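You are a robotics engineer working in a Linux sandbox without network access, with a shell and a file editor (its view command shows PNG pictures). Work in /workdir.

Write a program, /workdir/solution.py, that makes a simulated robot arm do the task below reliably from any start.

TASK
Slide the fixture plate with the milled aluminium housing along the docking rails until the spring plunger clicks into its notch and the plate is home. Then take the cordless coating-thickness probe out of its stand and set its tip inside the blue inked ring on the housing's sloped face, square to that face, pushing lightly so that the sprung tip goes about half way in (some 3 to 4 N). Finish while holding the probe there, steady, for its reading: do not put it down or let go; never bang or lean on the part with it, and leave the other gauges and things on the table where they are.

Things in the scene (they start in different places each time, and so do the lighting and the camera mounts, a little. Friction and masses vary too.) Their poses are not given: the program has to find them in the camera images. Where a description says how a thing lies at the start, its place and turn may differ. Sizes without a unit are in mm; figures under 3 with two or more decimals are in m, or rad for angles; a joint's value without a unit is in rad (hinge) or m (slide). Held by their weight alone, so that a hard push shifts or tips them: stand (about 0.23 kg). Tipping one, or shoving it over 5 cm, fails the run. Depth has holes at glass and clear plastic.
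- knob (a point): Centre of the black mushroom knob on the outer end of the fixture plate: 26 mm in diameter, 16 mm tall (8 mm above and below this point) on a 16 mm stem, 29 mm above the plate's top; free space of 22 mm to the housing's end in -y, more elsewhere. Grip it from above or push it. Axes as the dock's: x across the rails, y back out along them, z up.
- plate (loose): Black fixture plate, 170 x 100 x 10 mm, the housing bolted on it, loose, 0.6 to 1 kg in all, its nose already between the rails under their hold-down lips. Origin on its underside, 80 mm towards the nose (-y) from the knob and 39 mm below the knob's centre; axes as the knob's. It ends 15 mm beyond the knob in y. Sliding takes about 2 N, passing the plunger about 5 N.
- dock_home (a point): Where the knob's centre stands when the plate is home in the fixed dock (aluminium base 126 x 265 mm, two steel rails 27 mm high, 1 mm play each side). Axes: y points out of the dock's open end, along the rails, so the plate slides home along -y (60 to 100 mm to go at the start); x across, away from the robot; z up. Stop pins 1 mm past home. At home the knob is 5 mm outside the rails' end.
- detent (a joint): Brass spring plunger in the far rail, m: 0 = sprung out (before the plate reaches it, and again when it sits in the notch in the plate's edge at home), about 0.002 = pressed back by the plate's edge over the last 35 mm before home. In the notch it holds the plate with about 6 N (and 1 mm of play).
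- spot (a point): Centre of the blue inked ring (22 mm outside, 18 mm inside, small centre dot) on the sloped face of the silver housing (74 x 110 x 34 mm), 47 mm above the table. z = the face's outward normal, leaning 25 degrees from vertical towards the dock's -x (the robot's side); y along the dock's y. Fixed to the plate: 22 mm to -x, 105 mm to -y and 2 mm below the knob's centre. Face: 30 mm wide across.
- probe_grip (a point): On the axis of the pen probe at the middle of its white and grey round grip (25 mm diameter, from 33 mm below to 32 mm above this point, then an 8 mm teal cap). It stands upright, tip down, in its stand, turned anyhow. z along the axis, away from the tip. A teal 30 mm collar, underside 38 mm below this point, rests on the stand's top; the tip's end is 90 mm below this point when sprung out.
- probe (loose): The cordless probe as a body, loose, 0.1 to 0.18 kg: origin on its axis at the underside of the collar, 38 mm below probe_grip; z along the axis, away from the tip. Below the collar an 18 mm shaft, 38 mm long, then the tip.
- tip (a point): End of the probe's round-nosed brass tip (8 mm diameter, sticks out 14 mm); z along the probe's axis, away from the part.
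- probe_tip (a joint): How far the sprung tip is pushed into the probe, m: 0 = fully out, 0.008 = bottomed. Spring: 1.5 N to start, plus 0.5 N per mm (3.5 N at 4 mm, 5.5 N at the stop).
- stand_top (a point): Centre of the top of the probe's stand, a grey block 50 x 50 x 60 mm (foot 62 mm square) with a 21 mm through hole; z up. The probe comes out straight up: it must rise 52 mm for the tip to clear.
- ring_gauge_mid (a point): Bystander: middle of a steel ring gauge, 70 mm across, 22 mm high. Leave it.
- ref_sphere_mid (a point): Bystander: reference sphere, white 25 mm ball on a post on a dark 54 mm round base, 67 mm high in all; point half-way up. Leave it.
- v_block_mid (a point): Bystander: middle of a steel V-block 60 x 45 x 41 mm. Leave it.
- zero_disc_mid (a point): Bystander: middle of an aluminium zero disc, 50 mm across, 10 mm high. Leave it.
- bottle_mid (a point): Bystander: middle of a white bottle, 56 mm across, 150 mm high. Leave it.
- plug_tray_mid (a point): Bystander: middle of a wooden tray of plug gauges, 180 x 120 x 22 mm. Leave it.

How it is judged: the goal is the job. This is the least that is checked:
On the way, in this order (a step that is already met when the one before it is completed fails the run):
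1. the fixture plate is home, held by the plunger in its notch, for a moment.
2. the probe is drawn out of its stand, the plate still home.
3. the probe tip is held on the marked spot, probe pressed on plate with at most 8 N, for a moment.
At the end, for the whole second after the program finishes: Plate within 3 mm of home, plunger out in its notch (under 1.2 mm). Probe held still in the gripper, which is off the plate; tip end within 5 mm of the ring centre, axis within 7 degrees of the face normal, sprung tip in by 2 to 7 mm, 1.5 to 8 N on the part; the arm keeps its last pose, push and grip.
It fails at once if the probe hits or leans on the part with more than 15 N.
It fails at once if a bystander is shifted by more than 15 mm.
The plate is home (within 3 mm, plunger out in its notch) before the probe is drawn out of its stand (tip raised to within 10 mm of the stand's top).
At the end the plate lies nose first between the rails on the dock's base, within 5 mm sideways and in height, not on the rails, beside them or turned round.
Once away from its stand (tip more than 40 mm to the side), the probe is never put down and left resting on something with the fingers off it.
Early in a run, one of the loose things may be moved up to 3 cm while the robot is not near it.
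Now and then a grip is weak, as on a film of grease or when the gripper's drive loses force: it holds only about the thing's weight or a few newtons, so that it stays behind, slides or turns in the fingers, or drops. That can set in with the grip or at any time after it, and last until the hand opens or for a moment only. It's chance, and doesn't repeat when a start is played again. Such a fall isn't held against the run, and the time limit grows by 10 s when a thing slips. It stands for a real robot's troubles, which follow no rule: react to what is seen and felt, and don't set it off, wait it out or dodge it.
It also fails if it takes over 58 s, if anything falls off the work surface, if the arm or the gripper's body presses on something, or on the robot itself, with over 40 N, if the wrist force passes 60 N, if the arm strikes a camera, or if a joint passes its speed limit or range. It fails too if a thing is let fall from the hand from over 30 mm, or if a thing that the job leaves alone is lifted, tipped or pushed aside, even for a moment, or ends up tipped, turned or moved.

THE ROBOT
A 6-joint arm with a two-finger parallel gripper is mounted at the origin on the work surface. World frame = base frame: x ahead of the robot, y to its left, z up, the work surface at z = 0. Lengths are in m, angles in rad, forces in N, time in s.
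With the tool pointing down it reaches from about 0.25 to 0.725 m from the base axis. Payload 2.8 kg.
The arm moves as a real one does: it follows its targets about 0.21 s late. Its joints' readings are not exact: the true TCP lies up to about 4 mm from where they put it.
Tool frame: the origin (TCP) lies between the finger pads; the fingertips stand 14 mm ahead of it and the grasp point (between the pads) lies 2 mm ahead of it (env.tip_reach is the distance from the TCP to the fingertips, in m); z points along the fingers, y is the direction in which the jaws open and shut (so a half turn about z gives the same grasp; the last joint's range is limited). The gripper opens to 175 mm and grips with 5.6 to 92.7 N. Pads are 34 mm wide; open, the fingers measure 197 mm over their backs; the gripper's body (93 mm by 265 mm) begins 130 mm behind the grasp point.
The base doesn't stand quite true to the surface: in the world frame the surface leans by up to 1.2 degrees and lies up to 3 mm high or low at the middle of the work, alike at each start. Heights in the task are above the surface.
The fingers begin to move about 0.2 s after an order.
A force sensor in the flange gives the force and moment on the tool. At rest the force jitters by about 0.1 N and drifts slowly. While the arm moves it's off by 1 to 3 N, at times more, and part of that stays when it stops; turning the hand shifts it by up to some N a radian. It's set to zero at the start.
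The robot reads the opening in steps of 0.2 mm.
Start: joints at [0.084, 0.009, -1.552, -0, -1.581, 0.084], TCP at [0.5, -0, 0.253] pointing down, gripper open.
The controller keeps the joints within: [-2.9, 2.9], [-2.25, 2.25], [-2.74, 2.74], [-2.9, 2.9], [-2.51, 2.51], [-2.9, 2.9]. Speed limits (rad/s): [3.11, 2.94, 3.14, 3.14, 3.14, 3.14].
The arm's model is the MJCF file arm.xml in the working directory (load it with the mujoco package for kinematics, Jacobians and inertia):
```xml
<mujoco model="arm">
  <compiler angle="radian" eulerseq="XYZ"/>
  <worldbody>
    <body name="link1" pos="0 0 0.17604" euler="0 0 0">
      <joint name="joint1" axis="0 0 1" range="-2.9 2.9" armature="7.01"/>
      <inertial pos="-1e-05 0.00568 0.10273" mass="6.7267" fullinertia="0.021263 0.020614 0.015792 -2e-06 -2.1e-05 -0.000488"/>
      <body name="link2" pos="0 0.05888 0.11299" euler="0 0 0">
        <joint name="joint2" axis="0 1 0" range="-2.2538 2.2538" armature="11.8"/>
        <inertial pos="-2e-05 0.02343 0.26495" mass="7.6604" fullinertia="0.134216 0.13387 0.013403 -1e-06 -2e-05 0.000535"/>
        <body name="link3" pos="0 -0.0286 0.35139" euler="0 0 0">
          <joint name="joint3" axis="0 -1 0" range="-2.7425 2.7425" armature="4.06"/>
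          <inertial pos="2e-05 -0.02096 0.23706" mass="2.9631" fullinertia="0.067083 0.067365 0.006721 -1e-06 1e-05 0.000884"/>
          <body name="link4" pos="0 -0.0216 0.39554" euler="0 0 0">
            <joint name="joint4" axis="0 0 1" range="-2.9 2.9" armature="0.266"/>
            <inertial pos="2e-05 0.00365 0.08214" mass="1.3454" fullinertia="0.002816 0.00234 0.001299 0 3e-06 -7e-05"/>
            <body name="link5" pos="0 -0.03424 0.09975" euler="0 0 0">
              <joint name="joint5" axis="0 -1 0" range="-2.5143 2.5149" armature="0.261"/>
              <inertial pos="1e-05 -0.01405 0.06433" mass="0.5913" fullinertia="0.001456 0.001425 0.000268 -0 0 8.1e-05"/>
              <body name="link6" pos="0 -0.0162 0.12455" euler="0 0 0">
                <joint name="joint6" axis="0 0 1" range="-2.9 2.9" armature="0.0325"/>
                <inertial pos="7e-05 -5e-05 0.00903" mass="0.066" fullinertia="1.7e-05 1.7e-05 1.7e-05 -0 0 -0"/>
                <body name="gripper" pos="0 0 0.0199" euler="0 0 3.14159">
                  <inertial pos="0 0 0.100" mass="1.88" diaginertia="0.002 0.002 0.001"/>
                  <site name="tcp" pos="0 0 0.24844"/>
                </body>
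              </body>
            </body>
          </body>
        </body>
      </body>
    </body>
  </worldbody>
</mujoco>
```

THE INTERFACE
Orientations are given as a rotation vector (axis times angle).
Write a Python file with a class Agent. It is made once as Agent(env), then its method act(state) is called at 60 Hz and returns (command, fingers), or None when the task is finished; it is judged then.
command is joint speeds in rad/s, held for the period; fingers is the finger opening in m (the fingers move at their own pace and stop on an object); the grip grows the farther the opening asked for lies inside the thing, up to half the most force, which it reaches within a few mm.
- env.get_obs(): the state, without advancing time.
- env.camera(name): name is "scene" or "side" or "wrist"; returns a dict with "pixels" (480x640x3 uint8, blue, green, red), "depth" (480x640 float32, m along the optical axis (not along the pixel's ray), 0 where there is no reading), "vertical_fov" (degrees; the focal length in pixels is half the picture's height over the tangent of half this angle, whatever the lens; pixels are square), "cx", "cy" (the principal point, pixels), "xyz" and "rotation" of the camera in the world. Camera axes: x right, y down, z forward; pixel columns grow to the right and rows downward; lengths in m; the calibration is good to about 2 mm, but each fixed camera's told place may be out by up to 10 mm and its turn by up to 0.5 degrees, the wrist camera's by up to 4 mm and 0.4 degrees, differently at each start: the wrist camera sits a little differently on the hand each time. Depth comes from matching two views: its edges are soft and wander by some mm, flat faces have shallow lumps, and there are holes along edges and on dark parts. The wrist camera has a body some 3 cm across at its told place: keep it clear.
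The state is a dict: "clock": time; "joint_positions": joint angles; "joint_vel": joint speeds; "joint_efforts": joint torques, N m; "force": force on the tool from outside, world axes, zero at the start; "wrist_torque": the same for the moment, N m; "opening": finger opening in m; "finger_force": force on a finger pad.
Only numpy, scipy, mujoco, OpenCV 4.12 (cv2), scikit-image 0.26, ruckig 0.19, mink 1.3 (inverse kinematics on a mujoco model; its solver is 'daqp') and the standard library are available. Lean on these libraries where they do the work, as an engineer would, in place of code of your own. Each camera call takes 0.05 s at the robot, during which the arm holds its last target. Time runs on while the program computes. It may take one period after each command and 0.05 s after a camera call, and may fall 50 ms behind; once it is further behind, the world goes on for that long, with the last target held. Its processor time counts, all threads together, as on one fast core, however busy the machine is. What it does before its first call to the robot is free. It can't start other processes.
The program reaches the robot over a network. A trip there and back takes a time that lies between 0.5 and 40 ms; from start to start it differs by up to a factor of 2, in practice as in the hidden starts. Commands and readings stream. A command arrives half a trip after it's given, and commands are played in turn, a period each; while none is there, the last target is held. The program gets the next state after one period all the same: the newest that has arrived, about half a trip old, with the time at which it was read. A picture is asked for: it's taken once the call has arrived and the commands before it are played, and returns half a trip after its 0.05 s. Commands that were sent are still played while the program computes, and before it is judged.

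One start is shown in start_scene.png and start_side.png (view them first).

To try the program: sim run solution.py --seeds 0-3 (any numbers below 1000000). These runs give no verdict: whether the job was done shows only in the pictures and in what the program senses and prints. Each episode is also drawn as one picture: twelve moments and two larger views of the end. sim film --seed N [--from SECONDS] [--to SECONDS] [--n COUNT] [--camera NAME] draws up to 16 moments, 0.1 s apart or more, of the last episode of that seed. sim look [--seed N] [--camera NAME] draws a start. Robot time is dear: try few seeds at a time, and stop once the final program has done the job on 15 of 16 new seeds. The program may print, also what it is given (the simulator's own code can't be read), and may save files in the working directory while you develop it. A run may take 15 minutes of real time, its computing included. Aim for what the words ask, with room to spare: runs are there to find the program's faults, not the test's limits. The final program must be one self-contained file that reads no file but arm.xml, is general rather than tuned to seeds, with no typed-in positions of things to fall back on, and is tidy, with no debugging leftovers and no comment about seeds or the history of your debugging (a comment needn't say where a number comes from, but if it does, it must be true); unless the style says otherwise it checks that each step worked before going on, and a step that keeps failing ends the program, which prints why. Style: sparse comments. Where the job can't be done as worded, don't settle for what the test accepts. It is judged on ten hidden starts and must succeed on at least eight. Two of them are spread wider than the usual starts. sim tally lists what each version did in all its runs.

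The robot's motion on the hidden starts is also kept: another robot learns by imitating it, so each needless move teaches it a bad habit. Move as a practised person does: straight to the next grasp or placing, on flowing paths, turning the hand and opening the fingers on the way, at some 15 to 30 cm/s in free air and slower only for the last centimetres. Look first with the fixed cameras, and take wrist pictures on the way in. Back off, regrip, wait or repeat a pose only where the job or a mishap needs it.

```bash
cd /workdir; ls -la; cat arm.xml | head -50; sim --help; nproc
```

View /workdir/start_scene.png

View /workdir/start_side.png

```text
total 836
drwxr-xr-x  3 agent agent   4096 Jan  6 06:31 .
drwxr-xr-x 23 root  root    4096 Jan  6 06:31 ..
-rw-r--r--  1 agent agent   2090 Jan  1  1970 arm.xml
drwxr-xr-x  2 agent agent   4096 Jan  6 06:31 pics
-rw-r--r--  1 agent agent 439361 Jan  1  1970 start_scene.png
-rw-r--r--  1 agent agent 393419 Jan  1  1970 start_side.png
<mujoco model="arm">
  <compiler angle="radian" eulerseq="XYZ"/>
  <worldbody>
    <body name="link1" pos="0 0 0.17604" euler="0 0 0">
      <joint name="joint1" axis="0 0 1" range="-2.9 2.9" armature="7.01"/>
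      <inertial pos="-1e-05 0.00568 0.10273" mass="6.7267" fullinertia="0.021263 0.020614 0.015792 -2e-06 -2.1e-05 -0.000488"/>
      <body name="link2" pos="0 0.05888 0.11299" euler="0 0 0">
        <joint name="joint2" axis="0 1 0" range="-2.2538 2.2538" armature="11.8"/>
        <inertial pos="-2e-05 0.02343 0.26495" mass="7.6604" fullinertia="0.134216 0.13387 0.013403 -1e-06 -2e-05 0.000535"/>
        <body name="link3" pos="0 -0.0286 0.35139" euler="0 0 0">
          <joint name="joint3" axis="0 -1 0" range="-2.7425 2.7425" armature="4.06"/>
          <inertial pos="2e-05 -0.02096 0.23706" mass="2.9631" fullinertia="0.067083 0.067365 0.006721 -1e-06 1e-05 0.000884"/>
          <body name="link4" pos="0 -0.0216 0.39554" euler="0 0 0">
            <joint name="joint4" axis="0 0 1" range="-2.9 2.9" armature="0.266"/>
            <inertial pos="2e-05 0.00365 0.08214" mass="1.3454" fullinertia="0.002816 0.00234 0.001299 0 3e-06 -7e-05"/>
            <body name="link5" pos="0 -0.03424 0.09975" euler="0 0 0">
              <joint name="joint5" axis="0 -1 0" range="-2.5143 2.5149" armature="0.261"/>
              <inertial pos="1e-05 -0.01405 0.06433" mass="0.5913" fullinertia="0.001456 0.001425 0.000268 -0 0 8.1e-05"/>
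              <body name="link6" pos="0 -0.0162 0.12455" euler="0 0 0">
                <joint name="joint6" axis="0 0 1" range="-2.9 2.9" armature="0.0325"/>
                <inertial pos="7e-05 -5e-05 0.00903" mass="0.066" fullinertia="1.7e-05 1.7e-05 1.7e-05 -0 0 -0"/>
                <body name="gripper" pos="0 0 0.0199" euler="0 0 3.14159">
                  <inertial pos="0 0 0.100" mass="1.88" diaginertia="0.002 0.002 0.001"/>
                  <site name="tcp" pos="0 0 0.24844"/>
                </body>
              </body>
            </body>
          </body>
        </body>
      </body>
    </body>
  </worldbody>
</mujoco>usage: sim [-h] {run,look,film,tally} ...

positional arguments:
  {run,look,film,tally}

options:
  -h, --help            show this help message and exit
4
```

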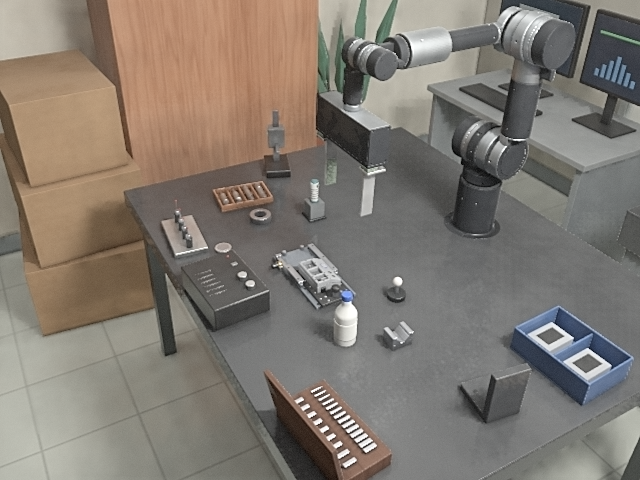

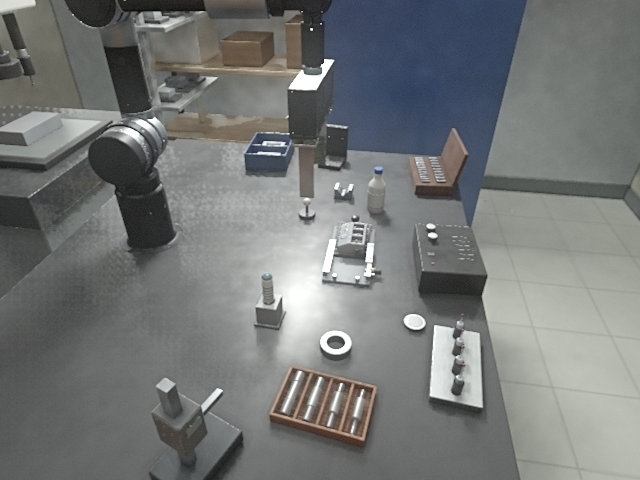

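```bash
cd /workdir; for c in run look film tally; do sim $c -h; done; ls pics; python3 -c "import mujoco,mink,ruckig,matplotlib;print(1)"; which python3; python3 -V
```

```bash
cd /workdir; mkdir -p data; cat > cap.py <<'E'
import numpy as np, pickle, time, os
class Agent:
    def __init__(s, env):
        s.env=env
        print([a for a in dir(env) if not a.startswith('_')], env.tip_reach)
    def act(s, st):
        print(st)
        d={n:s.env.camera(n) for n in ('scene','side','wrist')}
        d['st']=s.env.get_obs()
        print(d['st']['clock'])
        for n in ('scene','side','wrist'):
            print(n,{k:v for k,v in d[n].items() if k not in('pixels','depth')})
        pickle.dump(d,open('/workdir/data/cap_%d.pkl'%time.time_ns(),'wb'))
        return None
E
sim run cap.py --seeds 0-3; ls data pics
```

```text
usage: sim run [-h] [--seeds SEEDS] [--film] program

positional arguments:
  program

options:
  -h, --help     show this help message and exit
  --seeds SEEDS
  --film
usage: sim look [-h] [--seed SEED] [--camera CAMERA]

options:
  -h, --help       show this help message and exit
  --seed SEED
  --camera CAMERA
usage: sim film [-h] [--seed SEED] [--from START] [--to STOP] [--n N]
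                [--camera CAMERA]

options:
  -h, --help       show this help message and exit
  --seed SEED
  --from START
  --to STOP
  --n N
  --camera CAMERA
usage: sim tally [-h] [program]

positional arguments:
  program

options:
  -h, --help  show this help message and exit
/bin/python3
Python 3.13.15
Traceback (most recent call last):
  File "<string>", line 1, in <module>
    import mujoco,mink,ruckig,matplotlib;print(1)
    ^^^^^^^^^^^^^^^^^^^^^^^^^^^^^^^^^^^^
ModuleNotFoundError: No module named 'matplotlib'
```

```text
seed 0: ran (1.46 s)
  peaks (forces smoothed over 0.04 s; joint_speed as a share of its limit): {'wrist_N': 0.02, 'joint_speed': 0.0}
  printed:
    ['MotionError', 'camera', 'get_obs', 'tip_reach'] 0.014
    {'clock': 0.0, 'joint_positions': array([ 8.35941445e-02,  8.92329273e-03, -1.55299494e+00,  1.07863660e-04,
           -1.58089275e+00,  8.35927951e-02]), 'joint_vel': array([ 0.00103549, -0.00065332, -0.00225141, -0.00097518, -0.00196477,
           -0.00013645]), 'joint_efforts': array([ 2.10649394e-01, -3.39063243e+01,  2.56034813e+01, -1.15613208e+00,
           -5.74816080e-02,  2.00391043e-03]), 'force': array([0., 0., 0.]), 'wrist_torque': array([-2.88909522e-05, -4.06504928e-04,  2.45899059e-04]), 'finger_force': 0.0, 'opening': 0.17504699999999998}
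    0.1583
    scene {'vertical_fov': 41.77340599413514, 'cx': 319.1962051518448, 'cy': 230.76537328338028, 'xyz': array([1.28674705, 1.25378333, 1.13809943]), 'rotation': array([-0.67090581, -2.49129028,  1.31357562])}
    side {'vertical_fov': 56.856494615262854, 'cx': 316.01068206464686, 'cy': 248.80465219479095, 'xyz': array([ 0.6568563 , -1.02569469,  0.73839228]), 'rotation': array([-2.17297055, -0.16641341,  0.07230797])}
    wrist {'vertical_fov': 59.35377585978908, 'cx': 328.93876233451897, 'cy': 235.8184741493449, 'xyz': array([ 0.57530058, -0.00582026,  0.47941665]), 'rotation': array([ 2.10924819, -2.11096514, -0.22255064])}
seed 1: ran (1.46 s)
  peaks (forces smoothed over 0.04 s; joint_speed as a share of its limit): {'wrist_N': 0.02, 'joint_speed': 0.0}
  printed:
    ['MotionError', 'camera', 'get_obs', 'tip_reach'] 0.014
    {'clock': 0.0, 'joint_positions': array([ 8.35973855e-02,  8.92626295e-03, -1.55299946e+00,  1.04637603e-04,
           -1.58089183e+00,  8.36013677e-02]), 'joint_vel': array([-0.00049092,  0.00042269, -0.00192585, -0.00014839,  0.00228273,
            0.00178952]), 'joint_efforts': array([ 2.11695510e-01, -3.39126501e+01,  2.56058689e+01, -1.15541567e+00,
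           -5.21508365e-02,  4.56660715e-03]), 'force': array([0., 0., 0.]), 'wrist_torque': array([0.00471162, 0.0031409 , 0.00177539]), 'finger_force': 0.0, 'opening': 0.17504699999999998}
    0.1583
    scene {'vertical_fov': 41.77340599413514, 'cx': 319.1962051518448, 'cy': 230.76537328338028, 'xyz': array([1.29152214, 1.23327377, 1.09604952]), 'rotation': array([-0.68148681, -2.48463608,  1.3204517 ])}
    side {'vertical_fov': 56.856494615262854, 'cx': 316.01068206464686, 'cy': 248.80465219479095, 'xyz': array([ 0.65644601, -1.01168844,  0.7532016 ]), 'rotation': array([-2.19195093, -0.12631572,  0.09173713])}
    wrist {'vertical_fov': 59.35377585978908, 'cx': 328.93876233451897, 'cy': 235.8184741493449, 'xyz': array([ 0.57530077, -0.00581677,  0.47942003]), 'rotation': array([ 2.109248  , -2.11096532, -0.2225509 ])}
seed 2: ran (1.45 s)
  peaks (forces smoothed over 0.04 s; joint_speed as a share of its limit): {'wrist_N': 0.02, 'joint_speed': 0.0}
  printed:
    ['MotionError', 'camera', 'get_obs', 'tip_reach'] 0.014
    {'clock': 0.0, 'joint_positions': array([ 8.36017479e-02,  8.92637388e-03, -1.55299737e+00,  1.07561429e-04,
           -1.58089536e+00,  8.36039679e-02]), 'joint_vel': array([-0.00076617, -0.00095544,  0.0013627 ,  0.00073988,  0.00121319,
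           -0.00175949]), 'joint_efforts': array([ 2.10666724e-01, -3.39169024e+01,  2.56032928e+01, -1.15622825e+00,
           -5.70438801e-02, -3.40065397e-03]), 'force': array([0., 0., 0.]), 'wrist_torque': array([-7.23287628e-05,  6.84495923e-04,  5.16173893e-04]), 'finger_force': 0.0, 'opening': 0.17504699999999998}
    0.15
    scene {'vertical_fov': 41.77340599413514, 'cx': 319.1962051518448, 'cy': 230.76537328338028, 'xyz': array([1.30488194, 1.26304921, 1.11995216]), 'rotation': array([-0.71024183, -2.49144771,  1.33700333])}
    side {'vertical_fov': 56.856494615262854, 'cx': 316.01068206464686, 'cy': 248.80465219479095, 'xyz': array([ 0.65369227, -1.00515231,  0.77560916]), 'rotation': array([-2.21436697, -0.16497146,  0.05460081])}
    wrist {'vertical_fov': 59.35377585978908, 'cx': 328.93876233451897, 'cy': 235.8184741493449, 'xyz': array([ 0.57529533, -0.00580883,  0.47942184]), 'rotation': array([ 2.109248  , -2.11096532, -0.2225509 ])}
seed 3: ran (1.46 s)
  peaks (forces smoothed over 0.04 s; joint_speed as a share of its limit): {'wrist_N': 0.02, 'joint_speed': 0.0}
  printed:
    ['MotionError', 'camera', 'get_obs', 'tip_reach'] 0.014
    {'clock': 0.0, 'joint_positions': array([ 8.35986045e-02,  8.92579072e-03, -1.55300061e+00,  1.07193112e-04,
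           -1.58088747e+00,  8.35996600e-02]), 'joint_vel': array([-0.00112968,  0.00113644,  0.0002006 ,  0.00117927, -0.00056033,
           -0.00124114]), 'joint_efforts': array([ 2.06629144e-01, -3.39240467e+01,  2.56022060e+01, -1.15081613e+00,
           -5.47674567e-02, -6.17516347e-04]), 'force': array([0., 0., 0.]), 'wrist_torque': array([-0.0037092 ,  0.00058096,  0.00282762]), 'finger_force': 0.0, 'opening': 0.17504699999999998}
    0.1583
    scene {'vertical_fov': 41.77340599413514, 'cx': 319.1962051518448, 'cy': 230.76537328338028, 'xyz': array([1.3053977 , 1.24852195, 1.12161085]), 'rotation': array([-0.68919763, -2.49078852,  1.33399876])}
    side {'vertical_fov': 56.856494615262854, 'cx': 316.01068206464686, 'cy': 248.80465219479095, 'xyz': array([ 0.63629891, -0.99799061,  0.74067835]), 'rotation': array([-2.18733107, -0.16261243,  0.06486256])}
    wrist {'vertical_fov': 59.35377585978908, 'cx': 328.93876233451897, 'cy': 235.8184741493449, 'xyz': array([ 0.57529966, -0.00581672,  0.47941895]), 'rotation': array([ 2.10924819, -2.11096514, -0.22255064])}
4 run
data:
cap_1799217126082282643.pkl
cap_1799217126332876692.pkl
cap_1799217126639617375.pkl
cap_1799217127458149104.pkl

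pics:
```

```bash
cd /workdir; sed -i '/print/d' cap.py; sed -i "/for n in ('scene','side','wrist'):\$/d" cap.py; cat > cap.py <<'E'
import numpy as np, pickle, time, os
class Agent:
    def __init__(s, env):
        s.env=env
    def act(s, st):
        d={n:s.env.camera(n) for n in ('scene','side','wrist')}
        d['st']=s.env.get_obs()
        pickle.dump(d,open('/workdir/data/cap_%d.pkl'%time.time_ns(),'wb'))
        return None
E
sim run cap.py --seeds 4-11 >/dev/null; ls . pics /tmp
cat > v.py <<'E'
import pickle,glob,cv2,numpy as np
fs=sorted(glob.glob('data/cap_*'))
for cam in ('scene','side','wrist'):
    ims=[pickle.load(open(f,'rb'))[cam]['pixels'] for f in fs]
    cv2.imwrite(f'pics/all_{cam}.png',np.vstack([np.hstack(ims[i:i+3]) for i in range(0,12,3)]))
E
python3 v.py
```

View /workdir/pics/all_wrist.png

View /workdir/pics/all_side.png

```text
.:
arm.xml
cap.py
data
pics
start_scene.png
start_side.png

/tmp:
bash_jobs.1000
bash_tool_8a5d2fa9-2183-492b-abee-449ede77719b
line_io_timeout_responses
rq

pics:
```

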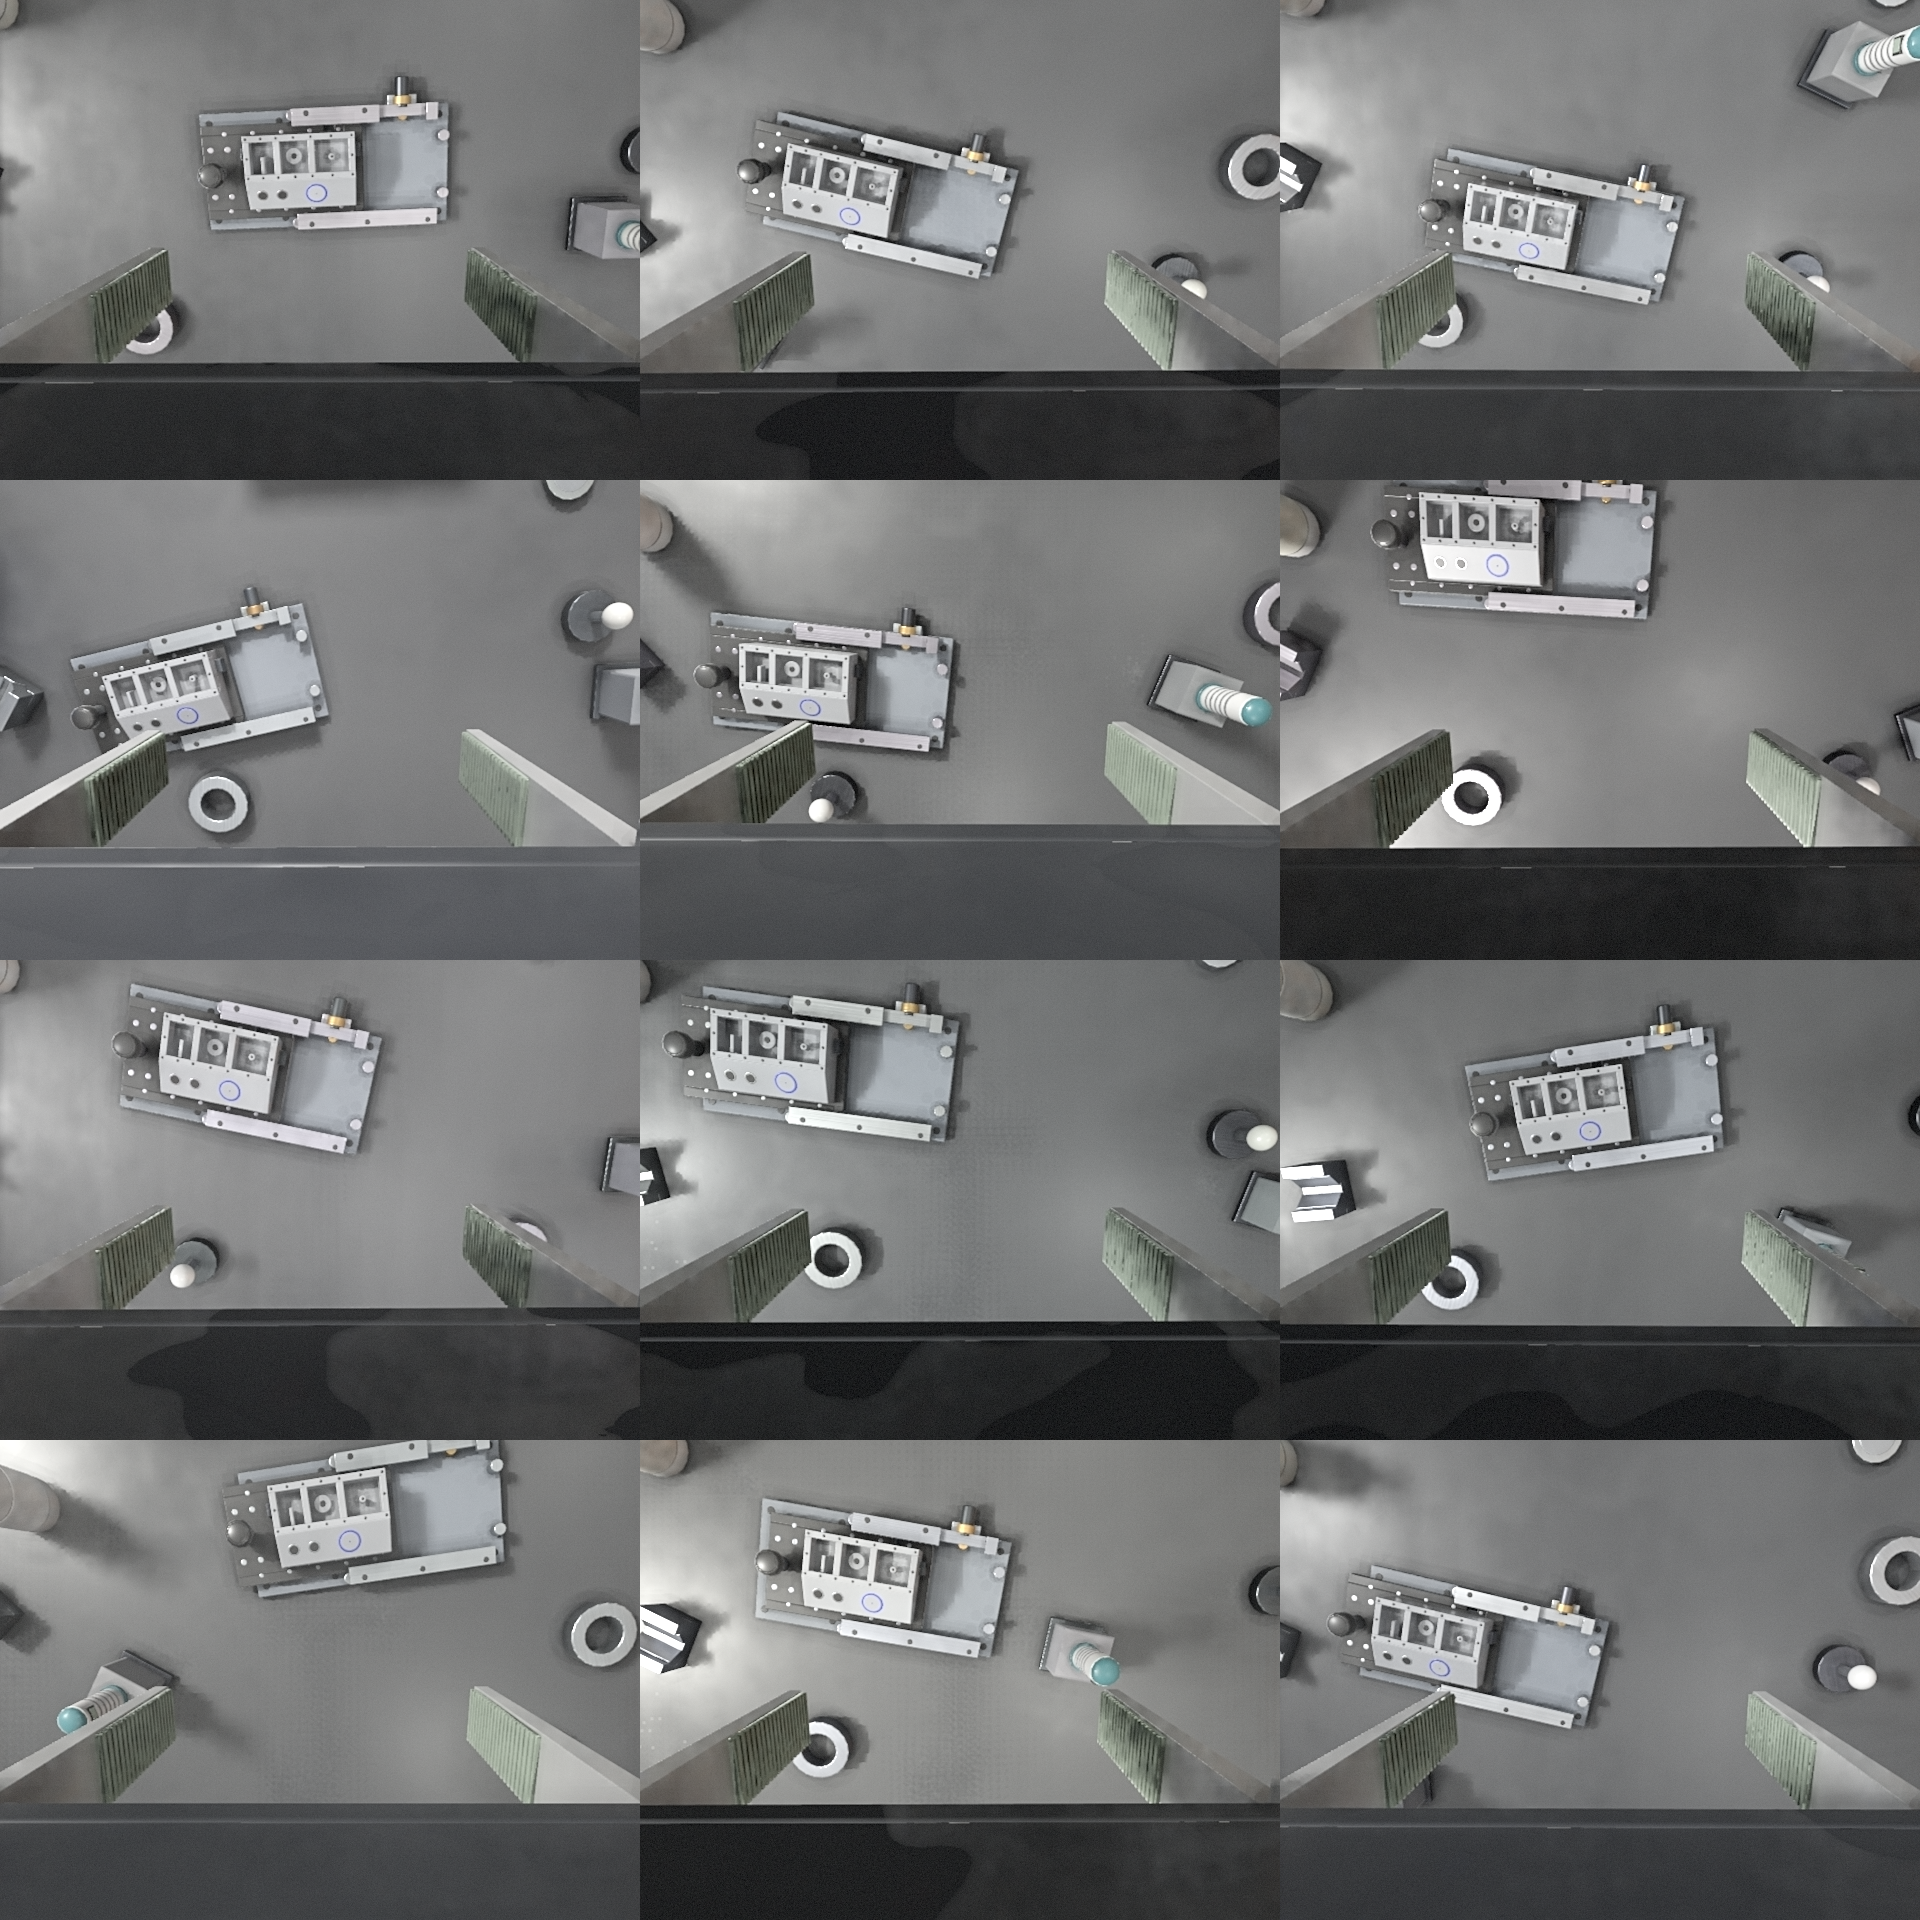

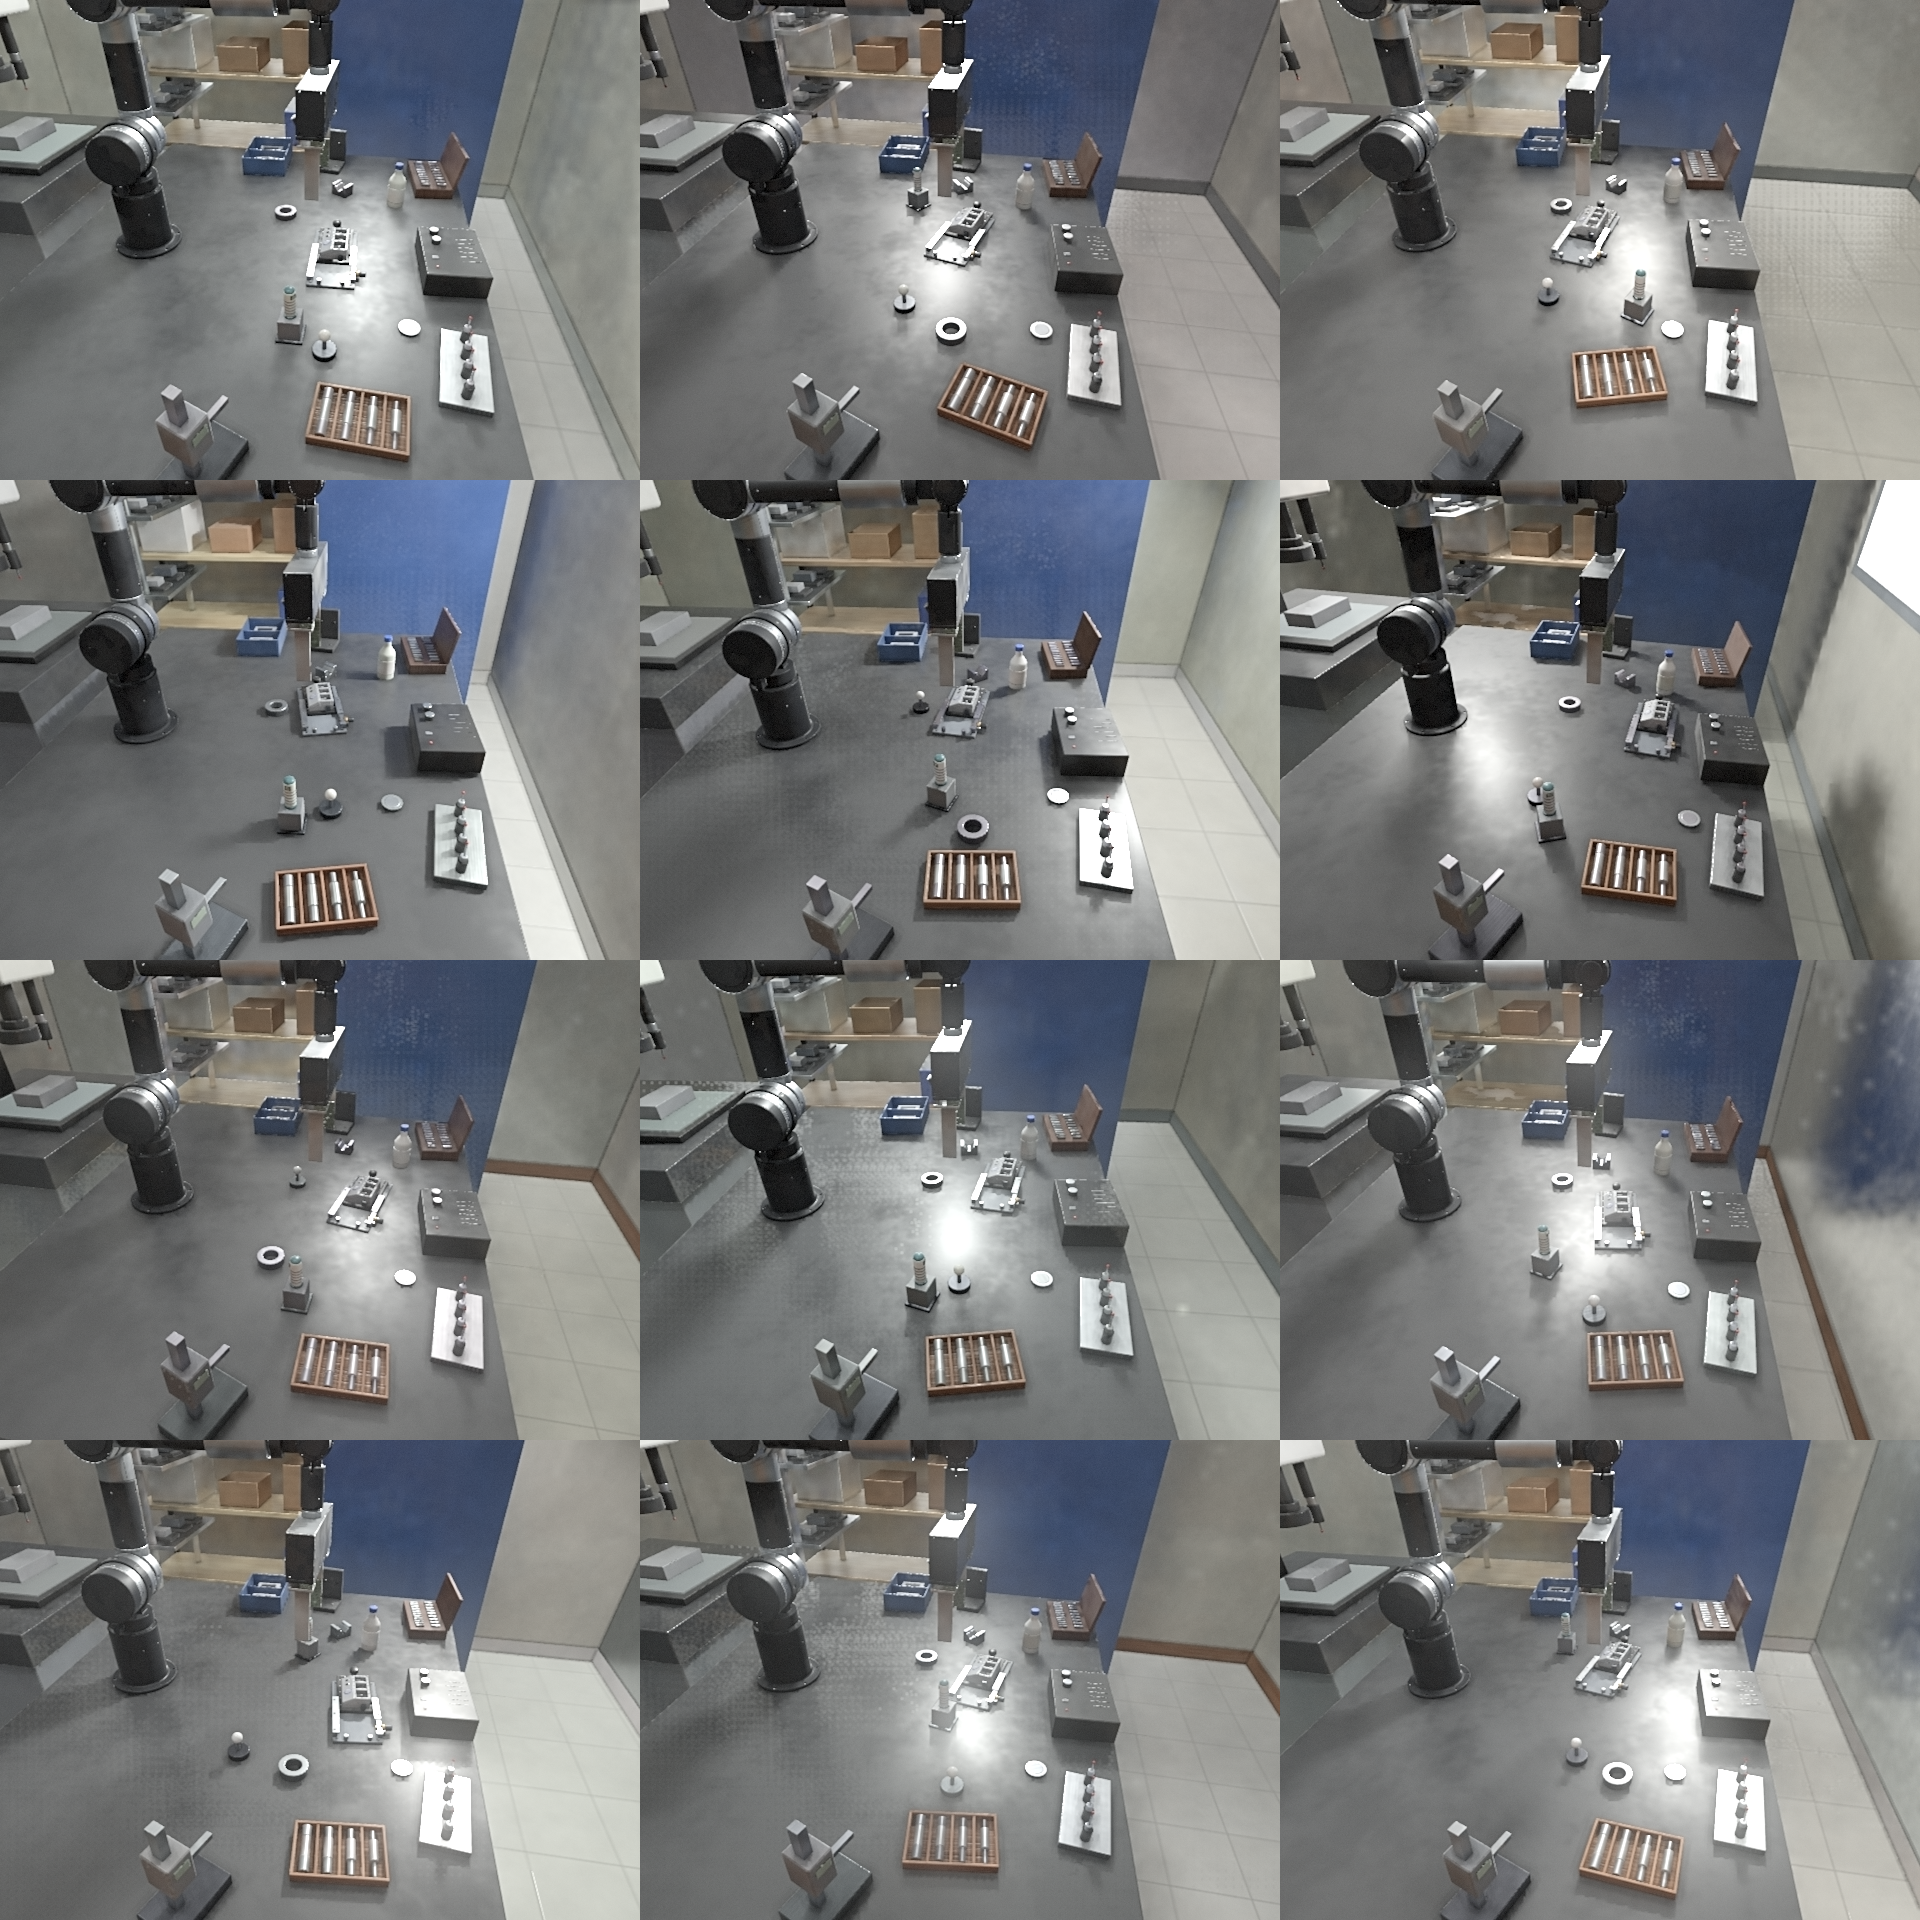

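```bash
cd /workdir; cat > u.py <<'E'
import pickle,glob,cv2,numpy as np
from scipy.spatial.transform import Rotation as Ro
def cloud(c):
    f=240/np.tan(np.radians(c['vertical_fov'])/2)
    v,u=np.mgrid[:480,:640]
    d=c['depth']
    P=np.stack([(u-c['cx'])/f*d,(v-c['cy'])/f*d,d],-1)
    return P@Ro.from_rotvec(c['rotation']).as_matrix().T+c['xyz'],d>0
def hm(P,col,x0,x1,y0,y1,r,zmax=.15):
    m=(P[:,0]>x0)&(P[:,0]<x1)&(P[:,1]>y0)&(P[:,1]<y1)&(P[:,2]<.2)
    P=P[m];col=col[m];o=np.argsort(P[:,2]);P=P[o];col=col[o]
    H=np.full((int((x1-x0)/r)+1,int((y1-y0)/r)+1),np.nan);C=np.zeros(H.shape+(3,),np.uint8)
    i=((x1-P[:,0])/r).astype(int);j=((y1-P[:,1])/r).astype(int)
    H[i,j]=P[:,2];C[i,j]=col
    im=cv2.applyColorMap(np.clip((np.nan_to_num(H)+.02)/(zmax+.02)*255,0,255).astype(np.uint8),cv2.COLORMAP_TURBO);im[np.isnan(H)]=0
    return im,C
fs=sorted(glob.glob('data/cap_*'))
E
cat > v.py <<'E'
from u import *
rows=[]
for k in (0,9):
    d=pickle.load(open(fs[k],'rb'));r=[]
    for cam in ('scene','side','wrist'):
        P,ok=cloud(d[cam]); im,C=hm(P[ok],d[cam]['pixels'][ok],.15,.9,-.5,.5,.003)
        r.append(cv2.resize(im,None,fx=2,fy=2,interpolation=0))
        Q=P[ok];Q=Q[(abs(Q[:,2])<.02)&(Q[:,0]>.25)&(Q[:,0]<.8)&(abs(Q[:,1])<.4)]
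        A=np.c_[Q[:,0]-.5,Q[:,1],np.ones(len(Q))];w=np.ones(len(Q),bool)
        for t in (.01,.005,.003,.003): p=np.linalg.lstsq(A[w],Q[w,2],rcond=None)[0];w=abs(A@p-Q[:,2])<t
        print(k,cam,p,np.std((A@p-Q[:,2])[w]))
    rows.append(np.hstack(r))
cv2.imwrite('pics/a.png',np.vstack(rows))
d=pickle.load(open(fs[0],'rb'));P,ok=cloud(d['wrist'])
im=cv2.applyColorMap(np.clip((P[...,2]+.01)/.08*255,0,255).astype(np.uint8),cv2.COLORMAP_TURBO);im[~ok]=0
cv2.imwrite('pics/b.png',cv2.resize(np.vstack([im[60:260,170:490],d['wrist']['pixels'][60:260,170:490]]),None,fx=4,fy=4,interpolation=cv2.INTER_CUBIC))
E
python3 v.py
```

View /workdir/pics/a.png

View /workdir/pics/b.png

```text
0 scene [ 0.00465211 -0.00680241 -0.00175012] 0.0016986931764288032
0 side [ 0.00943174 -0.01311862 -0.0091378 ] 0.0016092269287776306
0 wrist [ 0.00860541 -0.00646927  0.00441477] 0.0009696263112885023
9 scene [ 0.00807416 -0.00257752 -0.00671199] 0.0016864549429282559
9 side [ 0.00395198 -0.00053152 -0.00217436] 0.001617725798713534
9 wrist [ 0.01470165 -0.01084917  0.00335199] 0.0009749052853995045
```

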